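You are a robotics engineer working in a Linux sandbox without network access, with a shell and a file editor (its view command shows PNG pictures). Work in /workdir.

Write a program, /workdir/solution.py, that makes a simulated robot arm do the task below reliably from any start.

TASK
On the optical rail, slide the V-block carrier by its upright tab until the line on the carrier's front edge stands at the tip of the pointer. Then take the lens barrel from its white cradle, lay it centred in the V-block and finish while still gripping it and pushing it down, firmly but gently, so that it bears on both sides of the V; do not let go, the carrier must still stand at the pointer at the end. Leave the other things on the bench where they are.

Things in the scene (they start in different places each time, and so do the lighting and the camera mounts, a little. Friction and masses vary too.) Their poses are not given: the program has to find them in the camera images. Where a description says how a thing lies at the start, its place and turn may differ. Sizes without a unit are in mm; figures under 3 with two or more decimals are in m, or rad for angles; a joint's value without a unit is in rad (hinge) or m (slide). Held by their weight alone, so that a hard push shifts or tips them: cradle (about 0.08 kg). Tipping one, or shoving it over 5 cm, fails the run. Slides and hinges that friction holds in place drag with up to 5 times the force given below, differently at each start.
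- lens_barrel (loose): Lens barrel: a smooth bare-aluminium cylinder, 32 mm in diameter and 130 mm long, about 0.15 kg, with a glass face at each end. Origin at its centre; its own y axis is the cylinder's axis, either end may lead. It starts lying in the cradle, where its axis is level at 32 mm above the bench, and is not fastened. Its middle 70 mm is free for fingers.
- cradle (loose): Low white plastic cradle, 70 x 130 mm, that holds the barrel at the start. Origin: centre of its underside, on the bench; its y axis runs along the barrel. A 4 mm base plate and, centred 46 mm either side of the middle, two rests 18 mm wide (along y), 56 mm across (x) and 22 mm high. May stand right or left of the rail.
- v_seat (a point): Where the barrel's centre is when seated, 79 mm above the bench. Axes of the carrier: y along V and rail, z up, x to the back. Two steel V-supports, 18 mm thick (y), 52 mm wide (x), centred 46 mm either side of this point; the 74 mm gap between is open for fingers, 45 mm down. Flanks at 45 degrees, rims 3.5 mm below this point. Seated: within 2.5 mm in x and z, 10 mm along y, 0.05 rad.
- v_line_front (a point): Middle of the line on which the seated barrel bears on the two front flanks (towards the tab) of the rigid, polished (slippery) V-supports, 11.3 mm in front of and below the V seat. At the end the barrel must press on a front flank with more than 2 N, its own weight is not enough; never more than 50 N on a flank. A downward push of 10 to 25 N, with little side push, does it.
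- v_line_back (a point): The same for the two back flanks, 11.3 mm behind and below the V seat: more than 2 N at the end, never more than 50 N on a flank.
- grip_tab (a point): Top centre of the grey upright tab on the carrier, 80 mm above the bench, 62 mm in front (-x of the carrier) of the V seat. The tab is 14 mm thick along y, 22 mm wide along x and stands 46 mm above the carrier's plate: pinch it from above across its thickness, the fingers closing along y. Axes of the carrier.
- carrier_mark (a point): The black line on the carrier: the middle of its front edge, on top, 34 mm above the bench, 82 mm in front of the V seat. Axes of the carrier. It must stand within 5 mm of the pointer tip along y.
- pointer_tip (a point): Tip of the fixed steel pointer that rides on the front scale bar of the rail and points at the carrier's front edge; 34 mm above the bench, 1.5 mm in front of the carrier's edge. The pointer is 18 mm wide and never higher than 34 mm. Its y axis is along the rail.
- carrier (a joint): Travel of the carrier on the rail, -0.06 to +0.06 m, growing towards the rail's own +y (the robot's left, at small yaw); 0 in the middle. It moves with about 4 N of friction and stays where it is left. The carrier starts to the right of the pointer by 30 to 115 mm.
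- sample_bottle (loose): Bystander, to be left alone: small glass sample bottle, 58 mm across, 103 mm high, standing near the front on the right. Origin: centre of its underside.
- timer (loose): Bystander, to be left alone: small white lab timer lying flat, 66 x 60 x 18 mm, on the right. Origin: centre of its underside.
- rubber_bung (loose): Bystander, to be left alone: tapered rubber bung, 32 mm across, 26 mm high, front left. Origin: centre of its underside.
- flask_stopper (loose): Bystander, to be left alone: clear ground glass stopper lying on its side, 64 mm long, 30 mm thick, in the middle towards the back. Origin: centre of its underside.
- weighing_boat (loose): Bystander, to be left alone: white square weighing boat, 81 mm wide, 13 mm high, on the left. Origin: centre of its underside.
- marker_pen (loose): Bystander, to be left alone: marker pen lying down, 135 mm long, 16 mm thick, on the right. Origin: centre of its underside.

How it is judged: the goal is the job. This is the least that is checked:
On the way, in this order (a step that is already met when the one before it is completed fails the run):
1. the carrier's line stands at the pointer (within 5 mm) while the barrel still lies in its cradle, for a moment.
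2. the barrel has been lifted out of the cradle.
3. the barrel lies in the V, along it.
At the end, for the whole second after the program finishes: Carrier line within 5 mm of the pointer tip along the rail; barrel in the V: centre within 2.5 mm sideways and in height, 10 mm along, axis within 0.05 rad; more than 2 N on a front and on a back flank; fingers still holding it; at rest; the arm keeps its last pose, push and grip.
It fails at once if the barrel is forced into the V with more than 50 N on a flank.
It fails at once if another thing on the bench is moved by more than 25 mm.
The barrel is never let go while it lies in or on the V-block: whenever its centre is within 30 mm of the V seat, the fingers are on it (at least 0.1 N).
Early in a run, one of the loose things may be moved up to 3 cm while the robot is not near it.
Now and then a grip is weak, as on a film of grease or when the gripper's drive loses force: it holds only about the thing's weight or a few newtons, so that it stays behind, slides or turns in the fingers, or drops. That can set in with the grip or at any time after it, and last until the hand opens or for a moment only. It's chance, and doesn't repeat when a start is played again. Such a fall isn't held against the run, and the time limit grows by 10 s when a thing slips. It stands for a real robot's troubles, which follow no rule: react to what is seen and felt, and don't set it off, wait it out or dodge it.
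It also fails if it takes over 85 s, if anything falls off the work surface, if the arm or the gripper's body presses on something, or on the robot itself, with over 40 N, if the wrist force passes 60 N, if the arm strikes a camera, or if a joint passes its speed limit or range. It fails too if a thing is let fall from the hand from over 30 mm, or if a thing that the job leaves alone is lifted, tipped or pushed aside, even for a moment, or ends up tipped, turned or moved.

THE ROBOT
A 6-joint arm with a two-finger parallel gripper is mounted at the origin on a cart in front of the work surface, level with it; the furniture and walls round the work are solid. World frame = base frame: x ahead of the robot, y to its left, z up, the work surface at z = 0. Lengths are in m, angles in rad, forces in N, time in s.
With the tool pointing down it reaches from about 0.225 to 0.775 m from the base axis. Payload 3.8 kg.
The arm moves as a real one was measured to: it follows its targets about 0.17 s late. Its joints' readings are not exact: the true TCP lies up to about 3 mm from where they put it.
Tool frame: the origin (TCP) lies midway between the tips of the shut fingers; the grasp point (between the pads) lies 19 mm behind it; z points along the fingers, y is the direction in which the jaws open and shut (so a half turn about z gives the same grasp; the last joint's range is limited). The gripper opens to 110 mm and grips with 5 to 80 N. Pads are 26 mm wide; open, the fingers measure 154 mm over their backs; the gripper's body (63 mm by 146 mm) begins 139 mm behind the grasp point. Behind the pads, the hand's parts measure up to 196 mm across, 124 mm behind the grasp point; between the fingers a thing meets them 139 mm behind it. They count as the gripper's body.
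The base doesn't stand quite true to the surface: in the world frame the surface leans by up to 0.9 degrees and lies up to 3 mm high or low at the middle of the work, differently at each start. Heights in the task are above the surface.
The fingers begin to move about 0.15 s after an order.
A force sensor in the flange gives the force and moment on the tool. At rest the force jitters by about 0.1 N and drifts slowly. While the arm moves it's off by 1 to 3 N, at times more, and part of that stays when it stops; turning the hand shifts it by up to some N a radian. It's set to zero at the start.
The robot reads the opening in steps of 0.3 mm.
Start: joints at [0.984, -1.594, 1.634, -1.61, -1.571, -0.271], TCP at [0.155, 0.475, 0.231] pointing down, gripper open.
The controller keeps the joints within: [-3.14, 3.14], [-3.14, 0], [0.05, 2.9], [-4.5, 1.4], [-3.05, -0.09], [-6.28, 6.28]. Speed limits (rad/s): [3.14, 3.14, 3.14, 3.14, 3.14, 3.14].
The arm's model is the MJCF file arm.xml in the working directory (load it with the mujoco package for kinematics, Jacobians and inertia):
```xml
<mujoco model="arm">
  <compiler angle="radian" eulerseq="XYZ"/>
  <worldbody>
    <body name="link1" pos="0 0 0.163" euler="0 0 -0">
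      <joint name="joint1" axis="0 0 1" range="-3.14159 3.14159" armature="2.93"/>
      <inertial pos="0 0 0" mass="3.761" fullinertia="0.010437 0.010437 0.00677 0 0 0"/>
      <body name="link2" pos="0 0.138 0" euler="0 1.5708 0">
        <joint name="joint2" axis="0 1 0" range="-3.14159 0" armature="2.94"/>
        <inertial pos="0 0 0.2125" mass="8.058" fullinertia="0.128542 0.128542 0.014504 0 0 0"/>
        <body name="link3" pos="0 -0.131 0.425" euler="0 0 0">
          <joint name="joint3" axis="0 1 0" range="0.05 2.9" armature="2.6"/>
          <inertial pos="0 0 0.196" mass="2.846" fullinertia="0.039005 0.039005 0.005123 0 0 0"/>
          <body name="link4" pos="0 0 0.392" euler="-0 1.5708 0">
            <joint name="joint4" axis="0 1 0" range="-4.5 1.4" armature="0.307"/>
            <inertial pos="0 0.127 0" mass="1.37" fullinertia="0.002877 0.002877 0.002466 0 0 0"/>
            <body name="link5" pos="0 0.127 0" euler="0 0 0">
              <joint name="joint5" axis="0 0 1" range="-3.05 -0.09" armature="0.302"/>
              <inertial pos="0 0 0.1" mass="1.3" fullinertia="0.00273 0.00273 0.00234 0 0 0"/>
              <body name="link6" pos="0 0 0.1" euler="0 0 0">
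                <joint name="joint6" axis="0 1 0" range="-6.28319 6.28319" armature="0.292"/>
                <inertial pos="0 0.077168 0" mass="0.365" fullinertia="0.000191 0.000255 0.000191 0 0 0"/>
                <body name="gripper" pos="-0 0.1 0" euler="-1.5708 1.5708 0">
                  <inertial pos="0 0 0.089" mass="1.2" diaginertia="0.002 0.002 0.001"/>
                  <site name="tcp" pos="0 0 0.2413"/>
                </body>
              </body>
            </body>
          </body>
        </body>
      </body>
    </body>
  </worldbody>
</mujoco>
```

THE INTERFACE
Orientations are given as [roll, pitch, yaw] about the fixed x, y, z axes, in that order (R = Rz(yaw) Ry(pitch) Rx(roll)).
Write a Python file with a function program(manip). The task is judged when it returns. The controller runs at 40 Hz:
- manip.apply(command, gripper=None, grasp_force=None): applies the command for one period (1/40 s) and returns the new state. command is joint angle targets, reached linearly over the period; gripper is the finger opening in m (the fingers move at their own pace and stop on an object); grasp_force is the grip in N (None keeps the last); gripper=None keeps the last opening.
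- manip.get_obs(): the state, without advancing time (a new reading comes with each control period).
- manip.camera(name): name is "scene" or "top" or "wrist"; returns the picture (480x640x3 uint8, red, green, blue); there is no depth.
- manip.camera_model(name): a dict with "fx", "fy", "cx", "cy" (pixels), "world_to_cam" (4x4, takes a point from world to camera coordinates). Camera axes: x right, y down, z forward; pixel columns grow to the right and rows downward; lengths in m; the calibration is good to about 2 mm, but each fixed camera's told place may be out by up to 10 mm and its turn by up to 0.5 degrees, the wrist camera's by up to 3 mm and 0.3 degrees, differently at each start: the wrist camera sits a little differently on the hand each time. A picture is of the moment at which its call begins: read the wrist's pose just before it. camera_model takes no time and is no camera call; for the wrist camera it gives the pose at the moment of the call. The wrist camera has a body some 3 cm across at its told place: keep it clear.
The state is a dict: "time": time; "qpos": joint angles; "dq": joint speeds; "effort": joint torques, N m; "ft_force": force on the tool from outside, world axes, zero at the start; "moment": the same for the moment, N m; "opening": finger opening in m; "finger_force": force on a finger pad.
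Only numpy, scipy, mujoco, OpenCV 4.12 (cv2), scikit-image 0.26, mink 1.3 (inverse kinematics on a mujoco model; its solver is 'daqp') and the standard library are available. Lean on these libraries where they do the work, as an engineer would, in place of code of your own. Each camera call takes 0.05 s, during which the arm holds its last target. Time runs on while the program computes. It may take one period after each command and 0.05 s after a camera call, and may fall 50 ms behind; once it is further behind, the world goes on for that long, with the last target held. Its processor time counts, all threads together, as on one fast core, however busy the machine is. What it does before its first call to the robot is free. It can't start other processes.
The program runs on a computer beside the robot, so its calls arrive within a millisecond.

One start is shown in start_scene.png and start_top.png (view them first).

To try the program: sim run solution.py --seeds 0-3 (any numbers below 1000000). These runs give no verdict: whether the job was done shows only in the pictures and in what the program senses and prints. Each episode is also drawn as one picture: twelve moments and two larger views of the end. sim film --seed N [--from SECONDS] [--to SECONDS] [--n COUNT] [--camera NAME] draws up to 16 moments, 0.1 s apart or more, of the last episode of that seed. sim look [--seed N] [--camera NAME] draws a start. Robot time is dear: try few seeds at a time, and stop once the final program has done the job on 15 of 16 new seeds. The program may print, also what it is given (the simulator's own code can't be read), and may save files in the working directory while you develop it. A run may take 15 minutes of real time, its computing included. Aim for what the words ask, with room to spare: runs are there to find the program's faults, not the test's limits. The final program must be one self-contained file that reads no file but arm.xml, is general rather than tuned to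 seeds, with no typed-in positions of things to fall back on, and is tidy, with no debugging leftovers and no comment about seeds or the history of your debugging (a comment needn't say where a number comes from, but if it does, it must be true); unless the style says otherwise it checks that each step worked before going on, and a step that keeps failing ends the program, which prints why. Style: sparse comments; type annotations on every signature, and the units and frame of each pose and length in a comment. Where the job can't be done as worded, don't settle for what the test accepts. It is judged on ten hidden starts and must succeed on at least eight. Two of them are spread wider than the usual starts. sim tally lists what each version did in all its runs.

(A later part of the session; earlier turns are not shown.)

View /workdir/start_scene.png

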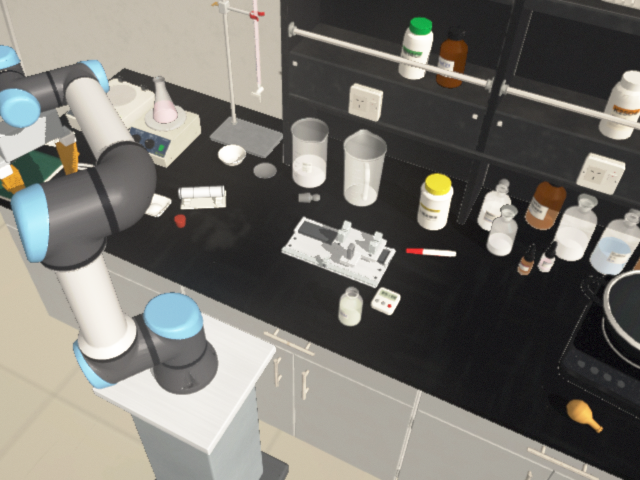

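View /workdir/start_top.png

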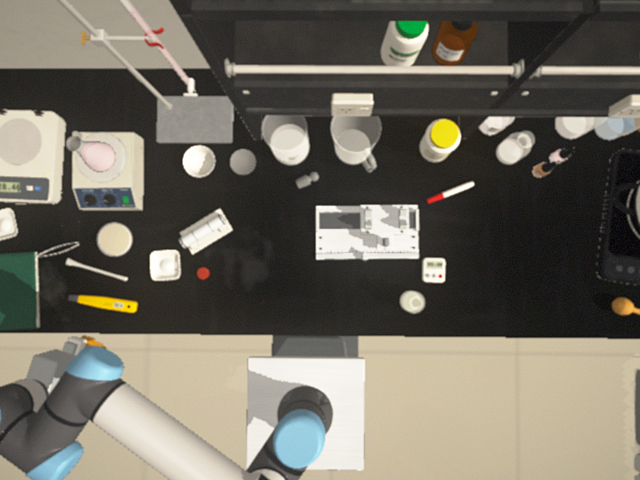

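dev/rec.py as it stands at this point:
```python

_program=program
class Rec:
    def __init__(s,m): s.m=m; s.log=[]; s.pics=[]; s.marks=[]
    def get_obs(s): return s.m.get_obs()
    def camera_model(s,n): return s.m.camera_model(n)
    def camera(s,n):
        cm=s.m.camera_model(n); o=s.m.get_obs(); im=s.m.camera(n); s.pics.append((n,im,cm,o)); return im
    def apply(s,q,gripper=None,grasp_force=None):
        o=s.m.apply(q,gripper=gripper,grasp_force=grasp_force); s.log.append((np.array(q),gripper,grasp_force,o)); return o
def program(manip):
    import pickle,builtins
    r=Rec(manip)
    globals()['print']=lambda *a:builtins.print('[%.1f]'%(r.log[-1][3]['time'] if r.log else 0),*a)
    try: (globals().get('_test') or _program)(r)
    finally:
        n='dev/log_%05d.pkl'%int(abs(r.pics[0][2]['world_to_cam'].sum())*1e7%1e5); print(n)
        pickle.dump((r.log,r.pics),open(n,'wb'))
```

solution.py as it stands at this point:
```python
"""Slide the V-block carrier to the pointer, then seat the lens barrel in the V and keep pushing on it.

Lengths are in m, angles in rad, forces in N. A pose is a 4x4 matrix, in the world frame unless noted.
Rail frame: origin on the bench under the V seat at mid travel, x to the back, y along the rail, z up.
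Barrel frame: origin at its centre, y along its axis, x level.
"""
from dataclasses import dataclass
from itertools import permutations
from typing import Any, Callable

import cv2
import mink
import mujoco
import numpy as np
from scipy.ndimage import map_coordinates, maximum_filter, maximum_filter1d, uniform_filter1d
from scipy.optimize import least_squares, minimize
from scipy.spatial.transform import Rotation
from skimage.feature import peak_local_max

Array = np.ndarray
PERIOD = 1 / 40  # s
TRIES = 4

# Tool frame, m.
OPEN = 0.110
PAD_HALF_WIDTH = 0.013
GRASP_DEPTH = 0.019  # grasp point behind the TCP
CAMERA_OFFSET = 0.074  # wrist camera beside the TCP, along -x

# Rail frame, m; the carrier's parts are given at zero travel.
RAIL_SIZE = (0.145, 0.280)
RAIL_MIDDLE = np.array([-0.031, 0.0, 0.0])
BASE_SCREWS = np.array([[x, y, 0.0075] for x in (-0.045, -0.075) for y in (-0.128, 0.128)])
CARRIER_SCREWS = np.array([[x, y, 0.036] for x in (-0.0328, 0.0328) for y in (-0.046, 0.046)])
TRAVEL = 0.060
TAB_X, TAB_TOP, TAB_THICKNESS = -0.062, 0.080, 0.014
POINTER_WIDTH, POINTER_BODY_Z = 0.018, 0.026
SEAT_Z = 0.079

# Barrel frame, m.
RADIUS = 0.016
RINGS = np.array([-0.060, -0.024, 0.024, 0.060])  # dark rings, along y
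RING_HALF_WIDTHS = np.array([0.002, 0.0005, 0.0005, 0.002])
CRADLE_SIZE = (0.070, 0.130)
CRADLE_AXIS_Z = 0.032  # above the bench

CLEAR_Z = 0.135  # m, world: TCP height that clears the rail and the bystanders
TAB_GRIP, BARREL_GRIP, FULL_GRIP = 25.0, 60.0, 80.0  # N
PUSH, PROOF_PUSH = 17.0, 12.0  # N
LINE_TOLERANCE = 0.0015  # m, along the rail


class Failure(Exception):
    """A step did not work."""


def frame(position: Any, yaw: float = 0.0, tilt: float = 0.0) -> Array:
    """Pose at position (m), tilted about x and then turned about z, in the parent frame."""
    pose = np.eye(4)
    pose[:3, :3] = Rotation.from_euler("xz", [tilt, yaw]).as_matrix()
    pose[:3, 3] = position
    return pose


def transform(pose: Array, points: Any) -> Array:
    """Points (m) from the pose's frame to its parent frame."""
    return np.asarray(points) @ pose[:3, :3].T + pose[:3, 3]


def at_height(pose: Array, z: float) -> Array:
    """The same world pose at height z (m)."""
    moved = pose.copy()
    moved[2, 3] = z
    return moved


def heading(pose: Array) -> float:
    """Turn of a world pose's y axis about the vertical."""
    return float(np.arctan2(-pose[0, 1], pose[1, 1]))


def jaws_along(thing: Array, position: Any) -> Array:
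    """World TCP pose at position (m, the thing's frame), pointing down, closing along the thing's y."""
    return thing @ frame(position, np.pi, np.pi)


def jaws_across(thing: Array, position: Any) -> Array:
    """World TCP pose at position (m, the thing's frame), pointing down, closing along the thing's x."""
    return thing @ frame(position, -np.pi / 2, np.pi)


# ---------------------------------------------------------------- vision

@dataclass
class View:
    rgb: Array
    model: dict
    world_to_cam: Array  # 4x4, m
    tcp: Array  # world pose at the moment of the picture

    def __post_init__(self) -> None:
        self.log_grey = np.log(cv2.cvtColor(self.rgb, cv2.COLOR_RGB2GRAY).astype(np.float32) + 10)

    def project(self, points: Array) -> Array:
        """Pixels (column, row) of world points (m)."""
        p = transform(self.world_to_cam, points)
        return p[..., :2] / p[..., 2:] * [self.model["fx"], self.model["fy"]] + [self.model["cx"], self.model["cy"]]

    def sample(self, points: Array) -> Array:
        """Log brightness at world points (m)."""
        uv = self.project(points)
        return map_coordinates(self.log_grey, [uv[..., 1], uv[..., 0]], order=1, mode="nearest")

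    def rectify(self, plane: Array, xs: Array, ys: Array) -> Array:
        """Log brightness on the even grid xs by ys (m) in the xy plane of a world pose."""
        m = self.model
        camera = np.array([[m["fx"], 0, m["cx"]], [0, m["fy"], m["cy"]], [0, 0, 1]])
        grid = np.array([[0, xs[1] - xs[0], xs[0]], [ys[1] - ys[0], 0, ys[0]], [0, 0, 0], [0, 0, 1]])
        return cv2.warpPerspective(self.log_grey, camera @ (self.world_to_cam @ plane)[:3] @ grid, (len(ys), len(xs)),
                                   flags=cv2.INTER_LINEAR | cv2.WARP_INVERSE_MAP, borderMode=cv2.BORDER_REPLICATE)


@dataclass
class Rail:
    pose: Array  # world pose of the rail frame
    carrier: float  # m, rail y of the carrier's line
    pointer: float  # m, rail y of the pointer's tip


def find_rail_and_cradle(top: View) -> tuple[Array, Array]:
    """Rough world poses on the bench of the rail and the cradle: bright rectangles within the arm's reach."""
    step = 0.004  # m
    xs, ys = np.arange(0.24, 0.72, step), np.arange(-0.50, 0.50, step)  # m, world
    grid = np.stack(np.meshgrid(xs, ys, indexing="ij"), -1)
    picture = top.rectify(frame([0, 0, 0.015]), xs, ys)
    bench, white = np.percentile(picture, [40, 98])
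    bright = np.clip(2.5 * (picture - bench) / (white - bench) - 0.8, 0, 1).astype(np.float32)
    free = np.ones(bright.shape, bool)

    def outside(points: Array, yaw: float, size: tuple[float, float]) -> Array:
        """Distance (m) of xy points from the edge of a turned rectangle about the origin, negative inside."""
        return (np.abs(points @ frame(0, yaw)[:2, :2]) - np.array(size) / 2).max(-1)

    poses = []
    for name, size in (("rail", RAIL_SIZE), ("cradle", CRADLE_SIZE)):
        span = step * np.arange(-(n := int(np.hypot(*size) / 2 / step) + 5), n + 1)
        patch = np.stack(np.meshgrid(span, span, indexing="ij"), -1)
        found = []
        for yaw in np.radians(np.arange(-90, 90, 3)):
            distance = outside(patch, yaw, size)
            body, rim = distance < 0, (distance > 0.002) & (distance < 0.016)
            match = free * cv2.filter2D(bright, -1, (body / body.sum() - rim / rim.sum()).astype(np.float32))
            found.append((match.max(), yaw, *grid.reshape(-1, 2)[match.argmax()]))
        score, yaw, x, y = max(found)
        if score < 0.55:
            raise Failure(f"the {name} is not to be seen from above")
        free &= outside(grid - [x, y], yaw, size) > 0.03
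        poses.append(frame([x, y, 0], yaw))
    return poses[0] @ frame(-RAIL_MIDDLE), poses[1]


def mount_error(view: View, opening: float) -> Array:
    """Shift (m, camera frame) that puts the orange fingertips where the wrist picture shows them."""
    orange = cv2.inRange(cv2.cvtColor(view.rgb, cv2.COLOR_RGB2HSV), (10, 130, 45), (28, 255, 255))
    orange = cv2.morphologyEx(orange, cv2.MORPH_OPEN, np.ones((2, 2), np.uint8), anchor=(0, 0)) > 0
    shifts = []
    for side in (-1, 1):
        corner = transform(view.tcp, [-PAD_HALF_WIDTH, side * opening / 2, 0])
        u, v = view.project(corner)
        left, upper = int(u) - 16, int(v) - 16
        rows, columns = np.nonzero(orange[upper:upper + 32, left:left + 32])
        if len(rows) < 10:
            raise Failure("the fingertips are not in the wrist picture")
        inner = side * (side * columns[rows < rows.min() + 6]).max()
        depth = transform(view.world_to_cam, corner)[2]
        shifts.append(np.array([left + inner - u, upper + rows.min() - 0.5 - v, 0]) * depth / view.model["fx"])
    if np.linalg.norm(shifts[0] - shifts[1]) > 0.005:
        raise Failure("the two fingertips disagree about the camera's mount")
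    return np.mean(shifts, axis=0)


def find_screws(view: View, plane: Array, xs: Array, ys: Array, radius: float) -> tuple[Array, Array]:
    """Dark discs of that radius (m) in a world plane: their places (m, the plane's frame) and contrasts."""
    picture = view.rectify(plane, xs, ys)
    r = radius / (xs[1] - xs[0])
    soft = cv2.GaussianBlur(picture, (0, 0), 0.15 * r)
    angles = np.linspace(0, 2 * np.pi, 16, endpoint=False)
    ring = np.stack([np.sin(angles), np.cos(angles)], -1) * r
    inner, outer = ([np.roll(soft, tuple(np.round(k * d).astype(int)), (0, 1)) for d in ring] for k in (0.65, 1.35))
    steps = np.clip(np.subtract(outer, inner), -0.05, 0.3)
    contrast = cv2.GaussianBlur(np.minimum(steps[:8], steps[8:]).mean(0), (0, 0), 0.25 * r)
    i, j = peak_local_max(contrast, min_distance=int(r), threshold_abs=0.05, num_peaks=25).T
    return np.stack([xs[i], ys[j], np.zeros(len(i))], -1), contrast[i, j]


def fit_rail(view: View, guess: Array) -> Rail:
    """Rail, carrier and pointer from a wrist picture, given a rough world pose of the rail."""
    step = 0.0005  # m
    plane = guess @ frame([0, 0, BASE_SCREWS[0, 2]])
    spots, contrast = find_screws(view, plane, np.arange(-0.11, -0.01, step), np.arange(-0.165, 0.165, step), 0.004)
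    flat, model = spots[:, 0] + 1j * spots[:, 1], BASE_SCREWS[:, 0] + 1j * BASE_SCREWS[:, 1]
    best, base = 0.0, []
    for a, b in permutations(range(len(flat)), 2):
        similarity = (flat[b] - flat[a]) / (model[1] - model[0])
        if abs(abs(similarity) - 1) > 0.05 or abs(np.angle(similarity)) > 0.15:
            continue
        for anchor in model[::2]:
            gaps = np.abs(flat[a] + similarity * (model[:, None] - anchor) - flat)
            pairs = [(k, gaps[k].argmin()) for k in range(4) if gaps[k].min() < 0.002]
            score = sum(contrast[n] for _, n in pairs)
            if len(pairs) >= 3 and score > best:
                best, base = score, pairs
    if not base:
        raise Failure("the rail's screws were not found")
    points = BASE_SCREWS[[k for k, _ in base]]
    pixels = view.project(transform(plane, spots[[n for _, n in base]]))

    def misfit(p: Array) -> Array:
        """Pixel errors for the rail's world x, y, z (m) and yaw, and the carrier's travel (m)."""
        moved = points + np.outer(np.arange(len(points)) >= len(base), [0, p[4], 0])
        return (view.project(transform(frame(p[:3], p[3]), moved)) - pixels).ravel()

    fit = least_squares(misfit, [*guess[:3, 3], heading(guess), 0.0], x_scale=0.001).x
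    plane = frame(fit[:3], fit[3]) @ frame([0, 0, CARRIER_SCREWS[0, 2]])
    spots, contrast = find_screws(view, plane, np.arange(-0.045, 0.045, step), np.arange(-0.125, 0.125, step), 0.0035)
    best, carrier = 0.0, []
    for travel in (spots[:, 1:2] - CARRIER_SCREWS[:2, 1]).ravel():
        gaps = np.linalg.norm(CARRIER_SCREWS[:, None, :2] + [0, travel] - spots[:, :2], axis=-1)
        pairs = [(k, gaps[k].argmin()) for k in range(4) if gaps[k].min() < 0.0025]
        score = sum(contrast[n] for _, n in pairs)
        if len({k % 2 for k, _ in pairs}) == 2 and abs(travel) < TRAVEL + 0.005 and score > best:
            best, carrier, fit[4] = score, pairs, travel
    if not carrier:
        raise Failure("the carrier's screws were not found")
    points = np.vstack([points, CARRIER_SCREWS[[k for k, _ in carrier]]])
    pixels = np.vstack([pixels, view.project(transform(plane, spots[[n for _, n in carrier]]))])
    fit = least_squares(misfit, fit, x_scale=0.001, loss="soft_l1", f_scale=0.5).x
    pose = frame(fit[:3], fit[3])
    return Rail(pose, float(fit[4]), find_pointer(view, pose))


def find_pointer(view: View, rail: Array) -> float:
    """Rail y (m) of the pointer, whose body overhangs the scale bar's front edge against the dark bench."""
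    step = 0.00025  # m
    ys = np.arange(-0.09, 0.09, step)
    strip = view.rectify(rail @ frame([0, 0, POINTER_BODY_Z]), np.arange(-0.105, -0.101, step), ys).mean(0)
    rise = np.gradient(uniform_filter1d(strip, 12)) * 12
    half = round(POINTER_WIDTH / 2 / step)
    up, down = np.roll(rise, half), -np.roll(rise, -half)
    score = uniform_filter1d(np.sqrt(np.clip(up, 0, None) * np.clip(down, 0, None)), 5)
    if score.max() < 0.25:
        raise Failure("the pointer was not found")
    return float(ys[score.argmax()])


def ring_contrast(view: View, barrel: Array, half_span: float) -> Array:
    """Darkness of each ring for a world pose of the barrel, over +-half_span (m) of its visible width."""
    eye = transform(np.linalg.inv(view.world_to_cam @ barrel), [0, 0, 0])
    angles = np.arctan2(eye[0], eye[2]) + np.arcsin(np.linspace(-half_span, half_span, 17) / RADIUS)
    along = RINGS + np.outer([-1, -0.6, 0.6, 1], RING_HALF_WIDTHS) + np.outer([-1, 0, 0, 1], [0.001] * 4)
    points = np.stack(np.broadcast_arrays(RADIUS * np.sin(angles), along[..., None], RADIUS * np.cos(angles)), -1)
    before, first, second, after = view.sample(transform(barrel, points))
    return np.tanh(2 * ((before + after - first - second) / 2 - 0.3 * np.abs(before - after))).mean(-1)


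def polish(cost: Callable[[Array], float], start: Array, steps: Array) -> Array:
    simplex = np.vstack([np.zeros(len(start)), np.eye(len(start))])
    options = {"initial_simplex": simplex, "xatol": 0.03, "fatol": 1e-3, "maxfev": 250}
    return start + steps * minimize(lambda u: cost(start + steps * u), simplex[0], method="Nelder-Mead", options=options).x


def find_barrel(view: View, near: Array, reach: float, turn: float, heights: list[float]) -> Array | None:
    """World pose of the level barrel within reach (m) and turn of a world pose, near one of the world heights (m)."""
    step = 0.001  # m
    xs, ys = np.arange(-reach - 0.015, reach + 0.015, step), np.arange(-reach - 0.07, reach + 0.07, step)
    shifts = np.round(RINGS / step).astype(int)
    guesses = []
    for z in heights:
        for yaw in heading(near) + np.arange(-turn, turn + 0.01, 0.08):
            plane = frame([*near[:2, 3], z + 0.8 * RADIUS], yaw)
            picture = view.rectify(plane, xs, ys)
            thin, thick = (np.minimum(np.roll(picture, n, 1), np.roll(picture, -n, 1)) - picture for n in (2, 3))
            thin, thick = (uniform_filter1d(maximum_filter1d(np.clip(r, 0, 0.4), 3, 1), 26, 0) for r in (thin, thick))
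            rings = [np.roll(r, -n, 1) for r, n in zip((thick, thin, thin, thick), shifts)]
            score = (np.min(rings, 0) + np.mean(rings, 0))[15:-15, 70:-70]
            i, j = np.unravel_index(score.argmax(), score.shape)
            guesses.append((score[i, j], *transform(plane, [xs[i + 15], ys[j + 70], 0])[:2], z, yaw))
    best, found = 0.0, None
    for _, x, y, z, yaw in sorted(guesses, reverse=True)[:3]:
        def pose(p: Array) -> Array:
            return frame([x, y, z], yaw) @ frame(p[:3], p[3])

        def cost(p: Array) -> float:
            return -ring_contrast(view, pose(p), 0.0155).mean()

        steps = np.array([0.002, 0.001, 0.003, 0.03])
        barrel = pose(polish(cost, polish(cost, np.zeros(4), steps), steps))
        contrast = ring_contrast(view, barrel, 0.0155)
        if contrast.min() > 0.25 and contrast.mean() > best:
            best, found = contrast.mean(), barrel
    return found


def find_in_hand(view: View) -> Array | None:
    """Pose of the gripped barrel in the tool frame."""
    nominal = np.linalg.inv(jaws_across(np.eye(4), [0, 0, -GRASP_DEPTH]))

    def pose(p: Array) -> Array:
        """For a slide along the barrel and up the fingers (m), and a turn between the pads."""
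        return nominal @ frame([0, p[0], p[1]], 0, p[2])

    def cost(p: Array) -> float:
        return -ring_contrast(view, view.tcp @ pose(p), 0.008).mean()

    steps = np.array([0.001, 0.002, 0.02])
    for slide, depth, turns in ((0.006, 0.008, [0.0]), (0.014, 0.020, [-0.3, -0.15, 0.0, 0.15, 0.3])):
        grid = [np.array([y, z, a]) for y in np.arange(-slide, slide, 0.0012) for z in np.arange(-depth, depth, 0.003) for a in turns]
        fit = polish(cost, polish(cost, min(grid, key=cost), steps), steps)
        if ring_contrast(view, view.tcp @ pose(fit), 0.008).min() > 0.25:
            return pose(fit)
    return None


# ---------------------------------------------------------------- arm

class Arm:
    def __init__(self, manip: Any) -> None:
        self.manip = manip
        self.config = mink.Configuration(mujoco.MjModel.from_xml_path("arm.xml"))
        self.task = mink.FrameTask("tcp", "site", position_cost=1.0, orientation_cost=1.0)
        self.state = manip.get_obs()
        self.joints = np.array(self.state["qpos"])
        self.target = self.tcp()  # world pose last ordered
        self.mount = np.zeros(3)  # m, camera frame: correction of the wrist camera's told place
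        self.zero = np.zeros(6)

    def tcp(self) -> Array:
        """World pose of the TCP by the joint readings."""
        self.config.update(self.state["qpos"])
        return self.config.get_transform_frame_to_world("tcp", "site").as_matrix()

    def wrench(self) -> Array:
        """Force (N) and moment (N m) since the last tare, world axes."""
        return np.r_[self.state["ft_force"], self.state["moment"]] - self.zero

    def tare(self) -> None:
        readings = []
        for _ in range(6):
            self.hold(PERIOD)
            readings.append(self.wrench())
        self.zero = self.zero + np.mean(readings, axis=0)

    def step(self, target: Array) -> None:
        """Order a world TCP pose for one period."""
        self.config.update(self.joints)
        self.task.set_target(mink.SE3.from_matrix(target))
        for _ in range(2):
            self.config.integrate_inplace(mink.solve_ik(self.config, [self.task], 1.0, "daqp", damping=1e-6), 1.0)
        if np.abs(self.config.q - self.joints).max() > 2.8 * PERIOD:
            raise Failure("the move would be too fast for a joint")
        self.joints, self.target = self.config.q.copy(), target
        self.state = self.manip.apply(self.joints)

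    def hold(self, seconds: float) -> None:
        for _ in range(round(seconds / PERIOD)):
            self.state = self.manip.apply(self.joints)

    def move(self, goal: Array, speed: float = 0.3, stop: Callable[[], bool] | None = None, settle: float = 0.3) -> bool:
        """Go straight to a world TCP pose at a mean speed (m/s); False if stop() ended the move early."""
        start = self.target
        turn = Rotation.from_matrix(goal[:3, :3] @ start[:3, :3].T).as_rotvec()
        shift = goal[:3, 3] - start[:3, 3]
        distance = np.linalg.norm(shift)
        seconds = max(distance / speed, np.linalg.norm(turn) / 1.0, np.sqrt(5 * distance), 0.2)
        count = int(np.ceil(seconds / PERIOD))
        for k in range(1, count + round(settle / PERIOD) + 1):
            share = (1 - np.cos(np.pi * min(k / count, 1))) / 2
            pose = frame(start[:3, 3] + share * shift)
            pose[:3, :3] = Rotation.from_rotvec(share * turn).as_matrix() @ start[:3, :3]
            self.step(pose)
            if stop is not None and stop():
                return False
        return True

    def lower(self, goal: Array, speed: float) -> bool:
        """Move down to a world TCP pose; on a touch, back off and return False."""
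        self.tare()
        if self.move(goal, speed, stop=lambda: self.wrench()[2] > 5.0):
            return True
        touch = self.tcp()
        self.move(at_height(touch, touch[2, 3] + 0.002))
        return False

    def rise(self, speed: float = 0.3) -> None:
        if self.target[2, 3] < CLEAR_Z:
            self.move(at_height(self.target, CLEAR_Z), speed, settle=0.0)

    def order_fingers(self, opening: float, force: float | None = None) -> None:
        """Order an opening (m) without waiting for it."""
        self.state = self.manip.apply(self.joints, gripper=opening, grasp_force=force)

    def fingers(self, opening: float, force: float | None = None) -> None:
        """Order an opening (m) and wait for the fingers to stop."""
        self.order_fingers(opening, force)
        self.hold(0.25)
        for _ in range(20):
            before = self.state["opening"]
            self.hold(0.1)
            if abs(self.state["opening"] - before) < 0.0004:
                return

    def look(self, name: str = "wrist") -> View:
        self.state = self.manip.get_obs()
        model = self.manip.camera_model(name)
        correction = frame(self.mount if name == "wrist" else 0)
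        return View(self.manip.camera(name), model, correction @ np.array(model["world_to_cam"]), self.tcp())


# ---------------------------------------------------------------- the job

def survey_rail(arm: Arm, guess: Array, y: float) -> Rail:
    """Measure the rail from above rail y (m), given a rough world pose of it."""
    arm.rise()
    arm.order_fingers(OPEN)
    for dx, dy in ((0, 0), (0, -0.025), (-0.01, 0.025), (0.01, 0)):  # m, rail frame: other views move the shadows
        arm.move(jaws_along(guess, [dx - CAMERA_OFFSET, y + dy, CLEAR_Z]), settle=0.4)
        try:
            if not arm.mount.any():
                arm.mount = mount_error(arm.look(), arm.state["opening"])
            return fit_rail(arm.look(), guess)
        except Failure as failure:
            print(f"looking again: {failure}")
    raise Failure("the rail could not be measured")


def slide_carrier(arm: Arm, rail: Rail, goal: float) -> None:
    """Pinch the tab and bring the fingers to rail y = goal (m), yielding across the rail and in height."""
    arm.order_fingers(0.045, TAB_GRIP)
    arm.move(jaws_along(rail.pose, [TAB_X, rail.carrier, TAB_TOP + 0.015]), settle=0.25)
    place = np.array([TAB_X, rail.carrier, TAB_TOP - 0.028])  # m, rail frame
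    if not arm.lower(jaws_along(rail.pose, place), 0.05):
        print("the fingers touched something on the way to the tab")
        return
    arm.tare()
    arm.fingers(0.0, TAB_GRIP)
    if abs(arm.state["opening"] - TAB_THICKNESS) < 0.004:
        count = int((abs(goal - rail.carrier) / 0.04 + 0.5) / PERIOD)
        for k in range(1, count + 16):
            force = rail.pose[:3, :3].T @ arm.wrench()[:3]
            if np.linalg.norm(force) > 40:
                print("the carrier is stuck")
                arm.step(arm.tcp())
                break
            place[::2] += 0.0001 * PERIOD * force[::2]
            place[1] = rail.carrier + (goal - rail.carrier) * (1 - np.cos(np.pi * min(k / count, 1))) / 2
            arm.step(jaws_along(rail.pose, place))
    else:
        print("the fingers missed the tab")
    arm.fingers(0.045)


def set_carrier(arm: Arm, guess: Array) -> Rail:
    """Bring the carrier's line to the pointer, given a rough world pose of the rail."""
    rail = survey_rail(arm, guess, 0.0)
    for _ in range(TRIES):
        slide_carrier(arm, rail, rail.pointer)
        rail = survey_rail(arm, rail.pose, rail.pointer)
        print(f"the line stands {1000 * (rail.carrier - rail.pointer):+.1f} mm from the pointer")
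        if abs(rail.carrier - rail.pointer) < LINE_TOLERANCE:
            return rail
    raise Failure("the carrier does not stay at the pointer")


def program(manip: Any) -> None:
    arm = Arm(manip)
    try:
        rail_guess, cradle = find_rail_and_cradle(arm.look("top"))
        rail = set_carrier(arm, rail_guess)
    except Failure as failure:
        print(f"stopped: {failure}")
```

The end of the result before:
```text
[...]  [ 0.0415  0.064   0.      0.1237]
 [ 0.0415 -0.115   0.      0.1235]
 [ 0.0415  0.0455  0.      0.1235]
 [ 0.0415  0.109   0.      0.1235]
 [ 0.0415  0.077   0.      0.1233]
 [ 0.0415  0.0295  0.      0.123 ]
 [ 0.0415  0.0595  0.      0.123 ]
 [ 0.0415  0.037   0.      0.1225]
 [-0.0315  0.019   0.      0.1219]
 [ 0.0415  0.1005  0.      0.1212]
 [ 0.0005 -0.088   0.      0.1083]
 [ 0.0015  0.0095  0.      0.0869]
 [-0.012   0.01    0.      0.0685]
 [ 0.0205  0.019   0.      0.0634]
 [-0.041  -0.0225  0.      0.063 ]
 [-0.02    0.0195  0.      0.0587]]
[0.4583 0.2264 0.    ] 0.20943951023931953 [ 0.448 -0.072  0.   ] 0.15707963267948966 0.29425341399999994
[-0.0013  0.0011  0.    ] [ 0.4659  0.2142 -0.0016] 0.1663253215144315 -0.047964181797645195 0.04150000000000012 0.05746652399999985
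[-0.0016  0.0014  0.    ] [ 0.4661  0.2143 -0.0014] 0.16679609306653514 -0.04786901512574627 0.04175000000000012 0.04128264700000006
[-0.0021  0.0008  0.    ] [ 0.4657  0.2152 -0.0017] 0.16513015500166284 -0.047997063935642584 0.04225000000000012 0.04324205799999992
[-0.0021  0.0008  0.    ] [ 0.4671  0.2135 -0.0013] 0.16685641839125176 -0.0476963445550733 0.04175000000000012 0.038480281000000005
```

```bash
cd /workdir; python3 - <<'E'
s=open('solution.py').read()
s=s.replace("threshold_abs=0.05, num_peaks=25)","exclude_border=int(1.7 * r), threshold_abs=0.05, num_peaks=25)")
s=s.replace("np.arange(-0.045, 0.045, step), np.arange(-0.125, 0.125, step)","np.arange(-0.045, 0.045, step), np.arange(-0.12, 0.12, step)")
s=s.replace("from scipy.ndimage import map_coordinates, maximum_filter, maximum_filter1d","from scipy.ndimage import map_coordinates, maximum_filter1d")
s=s[:s.index("def program(")]
s+='''def survey_barrel(arm: Arm, near: Array) -> Array | None:
    """World pose of the barrel, expected close to that world pose."""
    arm.rise()
    arm.order_fingers(OPEN)
    arm.move(jaws_across(at_height(near, 0), [0, -0.04, CLEAR_Z]), settle=0.35)
    return find_barrel(arm.look(), near, 0.05, 0.4, [near[2, 3]])


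def search_barrel(arm: Arm, places: list[Array], bench: float) -> Array:
    """World pose of a barrel lying anywhere about those world points (m); bench is its world height (m)."""
    arm.rise()
    arm.order_fingers(OPEN)
    heights = [bench + z for z in (RADIUS, CRADLE_AXIS_Z, 0.05, SEAT_Z)]
    for place in places:
        near = frame([*place[:2], 0])
        arm.move(jaws_across(near, [0, -0.09, 0.2]), settle=0.35)
        barrel = find_barrel(arm.look(), near, 0.15, np.pi / 2, heights)
        if barrel is not None:
            return barrel
    raise Failure("the barrel is not to be found")


def gripping(arm: Arm) -> bool:
    return abs(arm.state["opening"] - 2 * RADIUS) < 0.005 and arm.state["finger_force"] > 0.1


def grasp_barrel(arm: Arm, barrel: Array) -> bool:
    """Close the fingers on the middle of the barrel at that world pose."""
    arm.order_fingers(0.058, BARREL_GRIP)
    arm.move(jaws_across(barrel, [0, 0, RADIUS + 0.025]), settle=0.3)
    closer = find_barrel(arm.look(), barrel, 0.012, 0.08, [barrel[2, 3]])
    if closer is None:
        return False
    arm.move(jaws_across(closer, [0, 0, RADIUS + 0.005]), settle=0.15)
    arm.lower(jaws_across(closer, [0, 0, -GRASP_DEPTH]), 0.04)
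    if arm.target[2, 3] > closer[2, 3] - 0.006:
        return False
    arm.fingers(0.0, BARREL_GRIP)
    return gripping(arm)


def press(arm: Arm, bed: Array, in_hand: Array, push: float, dwell: float) -> bool:
    """Lower the barrel onto its bed (world pose), letting it centre and level itself, until push (N) is
    steady for dwell (s). in_hand is its pose in the tool frame. False if it gives way in the fingers."""
    offset = transform(np.linalg.inv(bed) @ arm.target @ in_hand, [0, 0, 0])  # m, bed frame
    tilt, steady = 0.0, 0.0
    arm.tare()
    for _ in range(round(10 / PERIOD)):
        force, moment = arm.wrench().reshape(2, 3) @ bed[:3, :3]
        print(offset * 1000, tilt, force, moment) if 0 else None
        speed = 0.00012 * np.array([force[0], 0, force[2] - push])
        offset += PERIOD * np.clip(speed, -0.003, 0.003)
        arm.step(bed @ frame(offset, 0, tilt) @ np.linalg.inv(in_hand))
        if offset[2] < -0.007 or not gripping(arm):
            return False
        steady = steady + PERIOD if abs(force[2] - push) < 2.5 and abs(force[0]) < 2.5 else 0.0
        if steady > dwell:
            return True
    return False


def program(manip: Any) -> None:
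    arm = Arm(manip)
    try:
        rail_guess, cradle = find_rail_and_cradle(arm.look("top"))
        rail = set_carrier(arm, rail_guess)
        barrel = survey_barrel(arm, at_height(cradle, CRADLE_AXIS_Z))
        print(barrel, grasp_barrel(arm, barrel))
        ih = find_in_hand(arm.look()); print(ih)
        print(press(arm, arm.target @ ih, ih, PROOF_PUSH, 0.1))
        arm.rise(0.15)
        seat = rail.pose @ frame([0, rail.carrier, SEAT_Z])
        arm.move(at_height(seat @ np.linalg.inv(ih), CLEAR_Z), 0.2)
        ih = find_in_hand(arm.look()); print(ih)
        arm.move(seat @ frame([0, 0, 0.005]) @ np.linalg.inv(ih), 0.08)
        print(press(arm, seat, ih, PUSH, 1.5))
        ih = find_in_hand(arm.look()); print(ih, np.linalg.inv(seat) @ arm.tcp() @ ih)
    except Failure as failure:
        print(f"stopped: {failure}")
'''
open('solution.py','w').write(s)
E
sed -i 's/^    import pickle,builtins/    import pickle,builtins; np.set_printoptions(precision=4,suppress=True)/' dev/rec.py
cat solution.py dev/rec.py > dev/run.py; sim run dev/run.py --seeds 2
```

```text
seed 2: ran (28.68 s, 0.23 s of it while the program computed)
  peaks (forces smoothed over 0.04 s; joint_speed as a share of its limit): {'wrist_N': 15.22, 'joint_speed': 0.4}
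  printed:
    [10.7] the line stands -3.8 mm from the pointer
    [16.2] the line stands -3.7 mm from the pointer
    [21.8] the line stands -3.6 mm from the pointer
    [27.3] the line stands -3.7 mm from the pointer
    [27.3] stopped: the carrier does not stay at the pointer
    [27.3] dev/log_50576.pkl
seed 2 drawn, picture: /workdir/pics/film_3_2.png
1 run
```

```bash
cd /workdir; cat > dev/dump.py <<'E'
import sys,pickle,numpy as np,mujoco
np.set_printoptions(precision=2,suppress=True,linewidth=170,floatmode='fixed')
log,pics=pickle.load(open(sys.argv[1],'rb')); t0,t1,n=float(sys.argv[2]),float(sys.argv[3]),int(sys.argv[4])
m=mujoco.MjModel.from_xml_path('arm.xml'); d=mujoco.MjData(m)
def fk(q): d.qpos[:]=q; mujoco.mj_kinematics(m,d); return d.site_xpos[0]*1000
for q,g,f,o in [l for l in log if t0<=l[3]['time']<=t1][::n]:
    print('%.2f'%o['time'],fk(q),fk(o['qpos'])-fk(q),o['ft_force'],o['moment'],'%.1f %.1f'%(o['opening']*1000,o['finger_force']))
E
python3 dev/dump.py dev/log_50576.pkl 3.5 15.5 6
```

View /workdir/pics/film_3_2.png

```text
3.51 [ 529.43 -203.23  133.12] [0.09 1.93 1.86] [-2.15 -1.17  0.54] [ 0.03 -0.01  0.03] 110.1 0.0
3.66 [ 528.76 -216.97  119.90] [ 0.78 12.09 11.83] [-2.77 -0.75  0.60] [ 0.12 -0.02  0.04] 84.0 0.0
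3.81 [ 527.83 -235.72  101.84] [ 1.14 18.05 17.52] [-3.03  0.50  1.42] [ 0.05 -0.03  0.05] 47.3 0.0
3.96 [ 527.24 -247.59   90.42] [ 0.84 13.11 12.72] [-2.21 -1.39 -0.13] [-0.09 -0.02  0.04] 45.1 0.0
4.11 [ 527.20 -248.46   89.58] [0.06 3.32 3.05] [-2.43 -1.70 -0.01] [-0.11 -0.00  0.03] 45.1 0.0
4.26 [ 527.20 -248.46   89.58] [-0.04  0.57  0.45] [-2.30 -1.30  0.59] [-0.02 -0.02  0.04] 45.1 0.0
4.41 [ 527.20 -248.46   89.58] [-0.01  0.09  0.07] [-2.16 -1.01  0.89] [-0.01 -0.01  0.02] 45.1 0.0
4.56 [ 527.20 -248.46   86.54] [ 0.03 -0.01  2.78] [-2.04 -0.80  1.22] [ 0.01 -0.02  0.02] 45.1 0.0
4.71 [ 527.20 -248.46   78.27] [ 0.08 -0.06  7.66] [-2.12 -1.81  1.46] [ 0.01 -0.00  0.02] 45.1 0.0
4.86 [ 527.20 -248.46   67.12] [ 0.08 -0.06 10.93] [-1.63 -1.38  0.07] [-0.00 -0.02  0.02] 45.1 0.0
5.01 [ 527.20 -248.46   56.24] [ 0.06 -0.04 11.22] [-2.39 -1.53 -0.77] [-0.01 -0.01  0.03] 45.1 0.0
5.16 [ 527.20 -248.46   48.71] [-0.00  0.01  8.32] [-2.86 -1.69  0.39] [ 0.01 -0.01  0.03] 45.1 0.0
5.31 [ 527.20 -248.46   46.58] [-0.03  0.03  3.20] [-2.78 -0.73 -0.63] [ 0.01 -0.01  0.03] 45.1 0.0
5.46 [ 527.20 -248.46   46.58] [-0.05  0.04  0.55] [-2.85 -1.03  0.35] [ 0.01 -0.01  0.04] 45.1 0.0
5.61 [ 527.20 -248.46   46.58] [-0.02  0.02  0.09] [-2.89 -1.23  0.52] [ 0.00 -0.02  0.05] 45.1 0.0
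5.76 [ 527.20 -248.46   46.58] [0.00 0.00 0.02] [-2.92 -0.97  0.79] [ 0.00 -0.01  0.04] 45.1 0.0
5.91 [ 527.20 -248.46   46.58] [0.00 0.00 0.00] [-2.78 -0.95  0.80] [ 0.00 -0.01  0.05] 41.9 0.0
6.06 [ 527.20 -248.46   46.58] [ 0.10  0.53 -0.06] [-2.46  2.40  1.84] [ 1.29 -0.13  0.05] 12.2 25.0
6.21 [ 527.26 -248.13   46.59] [ 0.05  0.22 -0.05] [-2.41  2.44  1.66] [ 1.21 -0.12  0.04] 12.2 25.0
6.36 [ 527.58 -246.40   46.60] [-0.22 -1.29 -0.04] [-2.45 -1.25 -0.20] [ 0.07 -0.13  0.05] 12.2 25.0
6.51 [ 528.17 -243.27   46.56] [-0.73 -4.00  0.09] [ -2.99 -12.86  -4.79] [-3.65 -0.03  0.05] 12.6 25.0
6.66 [ 529.00 -238.86   46.48] [-1.14 -5.96  0.17] [ -4.19 -14.01  -3.86] [-3.85  0.32  0.05] 12.6 25.0
6.81 [ 530.02 -233.37   46.41] [-1.45 -7.21  0.23] [ -4.21 -13.70  -1.28] [-3.77  0.86  0.04] 12.6 25.0
6.96 [ 531.17 -227.03   46.40] [-1.66 -8.20  0.27] [ -6.73 -13.01   0.23] [-3.71  1.34  0.05] 12.6 25.0
7.11 [ 532.40 -220.11   46.40] [-1.83 -8.90  0.30] [ -8.12 -13.27   2.02] [-3.64  1.76  0.05] 12.6 25.0
7.26 [ 533.66 -212.89   46.43] [-1.94 -9.29  0.30] [ -9.87 -13.31   3.08] [-3.59  2.14  0.06] 12.6 25.0
7.41 [ 534.89 -205.71   46.47] [-1.96 -9.34  0.34] [-10.37 -12.88   3.98] [-3.53  2.43  0.05] 12.6 25.0
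7.56 [ 536.06 -198.85   46.52] [-1.93 -9.06  0.34] [-11.04 -13.06   5.05] [-3.48  2.67  0.05] 12.6 25.0
7.71 [ 537.11 -192.61   46.58] [-1.85 -8.48  0.33] [-11.53 -12.97   4.37] [-3.46  2.81  0.04] 12.6 25.0
7.86 [ 537.98 -187.27   46.65] [-1.69 -7.60  0.33] [-12.47 -12.86   5.64] [-3.43  2.90  0.04] 12.6 25.0
8.01 [ 538.65 -183.04   46.72] [-1.48 -6.47  0.32] [-11.35 -12.66   5.99] [-3.42  2.87  0.02] 12.6 25.0
8.16 [ 539.09 -180.12   46.80] [-1.23 -5.13  0.29] [-11.21 -12.51   5.28] [-3.44  2.73  0.04] 12.6 25.0
8.31 [ 539.27 -178.61   46.86] [-0.94 -3.66  0.28] [-10.70 -12.13   3.72] [-3.46  2.52  0.05] 12.6 25.0
8.46 [ 539.23 -178.41   46.90] [-0.65 -2.29  0.27] [ -8.99 -12.64   3.01] [-3.48  2.25  0.05] 12.6 25.0
8.61 [ 539.17 -178.40   46.93] [-0.55 -1.87  0.25] [ -8.49 -13.26   2.00] [-3.53  1.97  0.06] 12.6 25.0
8.76 [ 539.13 -178.39   46.95] [-0.49 -1.78  0.25] [ -7.93 -13.15   1.37] [-3.57  1.75  0.06] 12.6 25.0
8.91 [ 539.13 -178.39   46.95] [-0.51 -1.76  0.25] [ -7.46 -13.16   1.16] [-3.59  1.63  0.06] 12.6 25.0
9.06 [ 539.13 -178.39   46.95] [-0.02 -0.07  0.00] [-2.58 -1.67 -0.01] [ 0.00 -0.01  0.03] 41.9 0.0
9.21 [ 539.13 -178.39   46.95] [-0.01 -0.01 -0.01] [-2.55 -1.72 -0.11] [-0.01 -0.02  0.03] 44.8 0.0
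9.36 [ 539.13 -178.39   47.25] [-0.00 -0.00 -0.30] [-2.42 -1.83 -0.17] [-0.00 -0.01  0.03] 45.1 0.0
9.51 [ 539.13 -178.39   60.76] [ -0.17   0.09 -12.00] [-2.86 -2.34 -1.35] [ 0.00 -0.01  0.02] 45.1 0.0
9.66 [ 539.13 -178.39   88.41] [ -0.16   0.09 -26.00] [-1.43 -1.90 -1.07] [-0.01 -0.01  0.03] 45.1 0.0
9.81 [ 539.13 -178.39  117.26] [  0.17  -0.12 -29.25] [-2.47 -1.97 -1.58] [-0.01 -0.00  0.03] 45.1 0.0
9.96 [ 539.13 -178.39  133.81] [  0.39  -0.24 -19.03] [-2.55 -2.46  0.47] [-0.01 -0.01  0.03] 45.1 0.0
10.11 [ 536.86 -177.98  133.88] [ 2.58 -0.64 -3.38] [-2.04 -1.87  0.05] [-0.03 -0.04  0.02] 45.1 0.0
10.26 [ 528.41 -176.44  129.71] [ 7.30 -1.40  2.79] [-2.12 -2.22  0.16] [-0.02 -0.05  0.03] 70.8 0.0
10.41 [ 528.14 -176.39  129.58] [ 1.80 -0.32  0.76] [-2.70 -1.40  0.08] [0.01 0.05 0.03] 107.5 0.0
10.56 [ 528.14 -176.39  129.58] [ 0.31 -0.06  0.15] [-2.30 -1.53 -0.08] [ 0.00 -0.00  0.04] 109.8 0.0
10.76 [ 528.14 -176.39  129.58] [0.03 0.00 0.02] [-2.30 -1.28 -0.23] [-0.02 -0.01  0.03] 110.1 0.0
10.91 [ 530.56 -177.69  120.59] [-2.05  1.13  8.13] [-2.38 -1.92  0.79] [0.01 0.02 0.03] 106.9 0.0
11.06 [ 535.61 -180.42  101.77] [-4.45  2.43 17.48] [-2.89 -1.25  1.24] [0.01 0.01 0.02] 56.7 0.0
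11.21 [ 538.72 -182.11   90.17] [-3.34  1.80 12.72] [-2.28 -1.91  0.71] [-0.01 -0.04  0.03] 45.4 0.0
11.36 [ 538.79 -182.15   89.90] [-0.90  0.48  2.70] [-2.91 -2.03 -0.69] [-0.02 -0.04  0.03] 45.1 0.0
11.51 [ 538.79 -182.15   89.90] [-0.18  0.09  0.41] [-2.90 -1.59  0.35] [ 0.01 -0.02  0.03] 45.1 0.0
11.66 [ 538.79 -182.15   89.81] [-0.03  0.02  0.16] [-3.01 -1.44  0.42] [ 0.00 -0.02  0.03] 45.1 0.0
11.81 [ 538.79 -182.15   85.79] [ 0.04 -0.03  3.59] [-2.38 -1.78  0.87] [ 0.01 -0.02  0.03] 45.1 0.0
11.96 [ 538.79 -182.15   76.85] [ 0.08 -0.05  8.37] [-2.44 -1.20  1.41] [ 0.00 -0.01  0.03] 45.1 0.0
12.11 [ 538.79 -182.15   65.51] [ 0.08 -0.04 11.20] [-2.72 -1.05 -0.18] [-0.01 -0.01  0.03] 45.1 0.0
12.26 [ 538.79 -182.15   54.99] [ 0.05 -0.03 10.94] [-2.18 -1.90  0.03] [ 0.00 -0.01  0.04] 45.1 0.0
12.41 [ 538.79 -182.15   48.27] [-0.01  0.01  7.58] [-2.73 -1.06  0.30] [ 0.00 -0.02  0.03] 45.1 0.0
12.56 [ 538.79 -182.15   46.90] [-0.07  0.03  2.44] [-2.56 -1.47 -0.09] [-0.00 -0.00  0.03] 45.1 0.0
12.71 [ 538.79 -182.15   46.90] [-0.05  0.02  0.40] [-2.62 -1.85  0.60] [-0.00 -0.03  0.03] 45.1 0.0
12.86 [ 538.79 -182.15   46.90] [-0.01  0.01  0.06] [-2.76 -1.73  0.32] [ 0.01 -0.01  0.03] 45.1 0.0
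13.01 [ 538.79 -182.15   46.90] [-0.01  0.00  0.00] [-2.71 -1.49  0.35] [ 0.01 -0.02  0.04] 45.1 0.0
13.16 [ 538.79 -182.15   46.90] [0.01 0.01 0.01] [-3.13 -1.53  0.29] [ 0.00 -0.01  0.03] 35.7 0.0
13.31 [ 538.79 -182.15   46.90] [ 0.10  0.59 -0.06] [-2.34  2.34  1.07] [ 1.33 -0.20  0.04] 12.2 25.0
13.46 [ 538.86 -181.73   46.91] [ 0.03  0.18 -0.06] [-2.39  1.85  1.18] [ 1.21 -0.19  0.05] 12.2 25.0
13.61 [ 539.10 -180.41   46.91] [-0.18 -0.99 -0.04] [-2.67 -1.76 -0.37] [ 0.01 -0.11  0.04] 12.2 25.0
13.76 [ 539.36 -179.02   46.89] [-0.39 -2.10  0.04] [-2.86 -9.05 -2.75] [-2.33  0.09  0.06] 12.2 25.0
13.91 [ 539.49 -178.43   46.83] [-0.45 -2.31  0.10] [ -3.49 -13.47  -3.77] [-3.77  0.29  0.07] 12.6 25.0
14.06 [ 539.51 -178.43   46.77] [-0.37 -1.79  0.15] [ -4.08 -13.56  -2.84] [-3.73  0.49  0.07] 12.6 25.0
14.21 [ 539.52 -178.43   46.73] [-0.36 -1.71  0.18] [ -4.64 -13.36  -2.24] [-3.71  0.66  0.06] 12.6 25.0
14.36 [ 539.52 -178.43   46.71] [-0.35 -1.70  0.18] [ -4.95 -13.25  -1.32] [-3.68  0.76  0.06] 12.6 25.0
14.51 [ 539.52 -178.43   46.71] [-0.09 -0.34  0.01] [-2.23 -1.28 -0.45] [ 0.09 -0.03  0.03] 29.6 0.0
14.66 [ 539.52 -178.43   46.71] [-0.01 -0.02 -0.00] [-2.06 -1.20  0.06] [-0.00 -0.01  0.03] 44.4 0.0
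14.81 [ 539.52 -178.43   46.71] [ 0.01 -0.00  0.01] [-2.22 -1.44 -0.25] [-0.00 -0.01  0.02] 45.1 0.0
14.96 [ 539.52 -178.43   51.40] [-0.07  0.04 -4.56] [-2.61 -1.47 -0.47] [ 0.00 -0.01  0.03] 45.1 0.0
15.11 [ 539.52 -178.43   73.37] [ -0.22   0.13 -19.87] [-3.97 -0.82 -1.21] [-0.01 -0.01  0.04] 45.1 0.0
15.26 [ 539.52 -178.43  103.52] [ -0.00  -0.00 -29.41] [-3.76 -0.69 -1.54] [-0.02 -0.01  0.03] 45.1 0.0
15.41 [ 539.52 -178.43  127.74] [  0.32  -0.19 -25.76] [-2.14 -1.49  0.80] [-0.01 -0.01  0.03] 45.1 0.0
```

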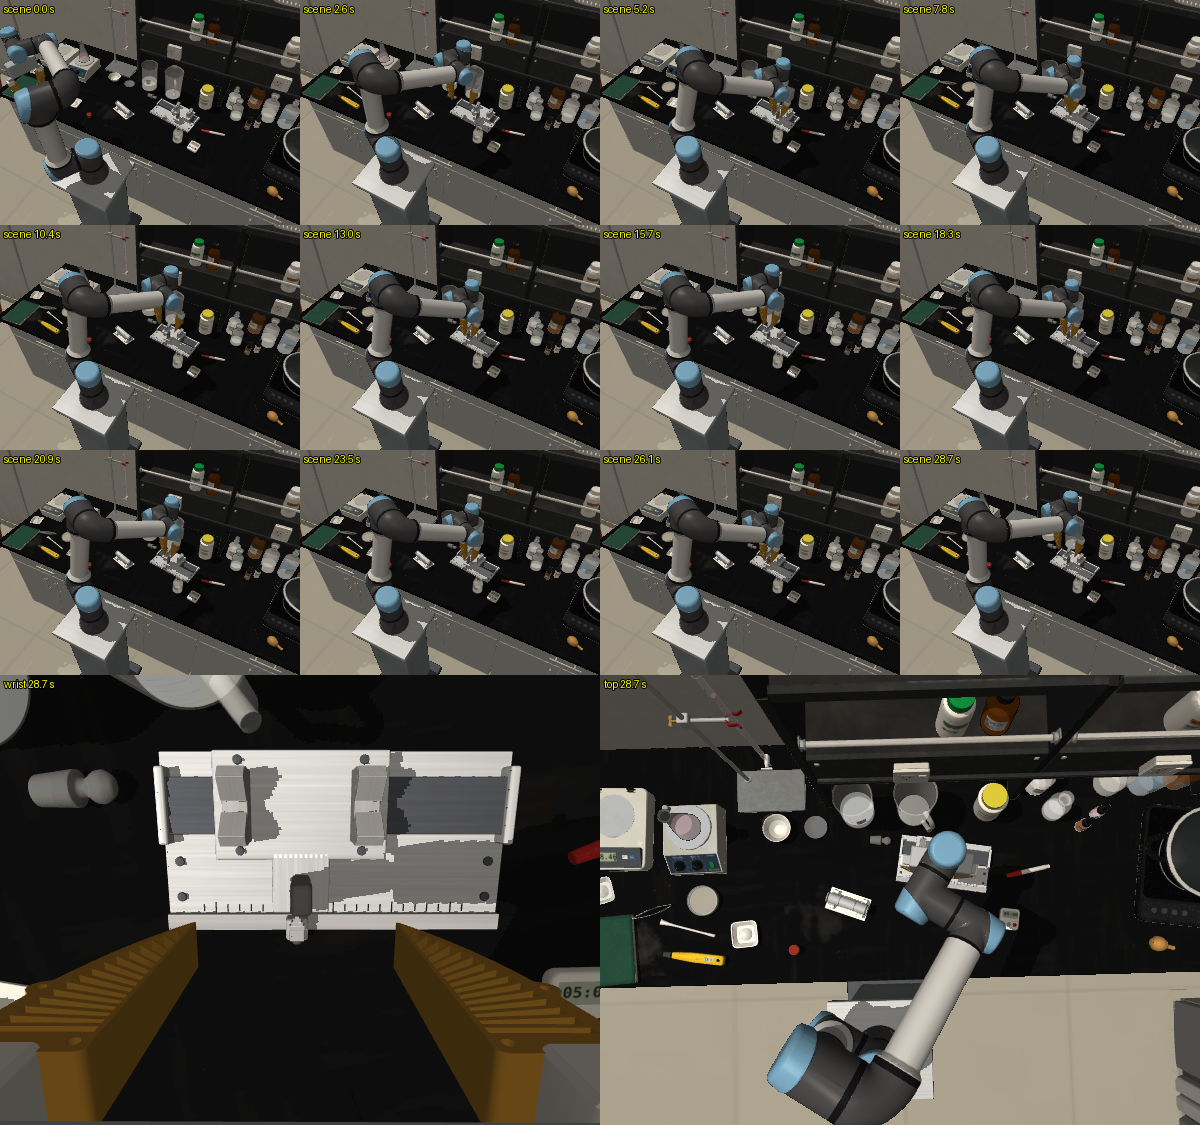

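```bash
cd /workdir; python3 - <<'E'
s=open('solution.py').read()
s=s.replace("LINE_TOLERANCE =","SIDE_GIVE = 0.00024  # m/N: how far the fingers lag their target under a side load\nLINE_TOLERANCE =")
s=s.replace("""            place[::2] += 0.0001 * PERIOD * force[::2]
            place[1] = rail.carrier + (goal - rail.carrier) * (1 - np.cos(np.pi * min(k / count, 1))) / 2
""","""            lead += 0.06 * (-SIDE_GIVE * force[1] - lead) * (k <= count)
            place += PERIOD * force * [0.0004, 0, 0.00015]
            place[1] = rail.carrier + (goal + lead - rail.carrier) * (1 - np.cos(np.pi * min(k / count, 1))) / 2
""")
s=s.replace("""        count = int((abs(goal - rail.carrier) / 0.04 + 0.5) / PERIOD)
""","""        count, lead = int((abs(goal - rail.carrier) / 0.045 + 1.0) / PERIOD), 0.0
""")
s=s.replace("""    for _ in range(TRIES):
        slide_carrier(arm, rail, rail.pointer)
        rail = survey_rail(arm, rail.pose, rail.pointer)
        print(f"the line stands {1000 * (rail.carrier - rail.pointer):+.1f} mm from the pointer")
        if abs(rail.carrier - rail.pointer) < LINE_TOLERANCE:
            return rail
""","""    bias = 0.0  # m, rail y
    for _ in range(TRIES):
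        slide_carrier(arm, rail, rail.pointer + bias)
        rail = survey_rail(arm, rail.pose, rail.pointer)
        error = rail.carrier - rail.pointer
        print(f"the line stands {1000 * error:+.1f} mm from the pointer")
        if abs(error) < LINE_TOLERANCE:
            return rail
        if abs(error) < 0.006:
            bias -= 0.7 * error
""")
s=s.replace("        print(offset * 1000, tilt, force, moment) if 0 else None\n","")
open('solution.py','w').write(s)
E
cat solution.py dev/rec.py > dev/run.py; sim run dev/run.py --seeds 4
```

```text
seed 4: ran (29.36 s, 0.26 s of it while the program computed)
  peaks (forces smoothed over 0.04 s; joint_speed as a share of its limit): {'wrist_N': 15.18, 'joint_speed': 0.45}
  printed:
    [11.1] the line stands +1.0 mm from the pointer
    [16.7] [[ 0.9898  0.1427  0.      0.6038]
     [-0.1427  0.9898  0.      0.0728]
     [ 0.      0.      1.      0.0303]
     [ 0.      0.      0.      1.    ]] True
    [16.7] [[ 0.     -1.     -0.007   0.    ]
     [-1.     -0.      0.      0.    ]
     [-0.      0.007  -1.     -0.0184]
     [ 0.      0.      0.      1.    ]]
    [18.4] True
    [20.8] [[ 0.     -1.     -0.0096  0.0001]
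     [-1.     -0.      0.      0.    ]
     [-0.      0.0096 -1.     -0.0181]
     [ 0.      0.      0.      1.    ]]
    [28.0] True
    [28.0] [[ 0.     -0.9998 -0.0188  0.0001]
     [-1.     -0.      0.      0.    ]
     [-0.      0.0188 -0.9998 -0.0182]
     [ 0.      0.      0.      1.    ]] [[ 1.     -0.0002 -0.0032  0.0004]
     [ 0.0002  1.      0.01   -0.0001]
     [ 0.0032 -0.01    0.9999 -0.0006]
     [ 0.      0.      0.      1.    ]]
    [28.0] dev/log_21178.pkl
seed 4 drawn, picture: /workdir/pics/film_4_4.png
1 run
```

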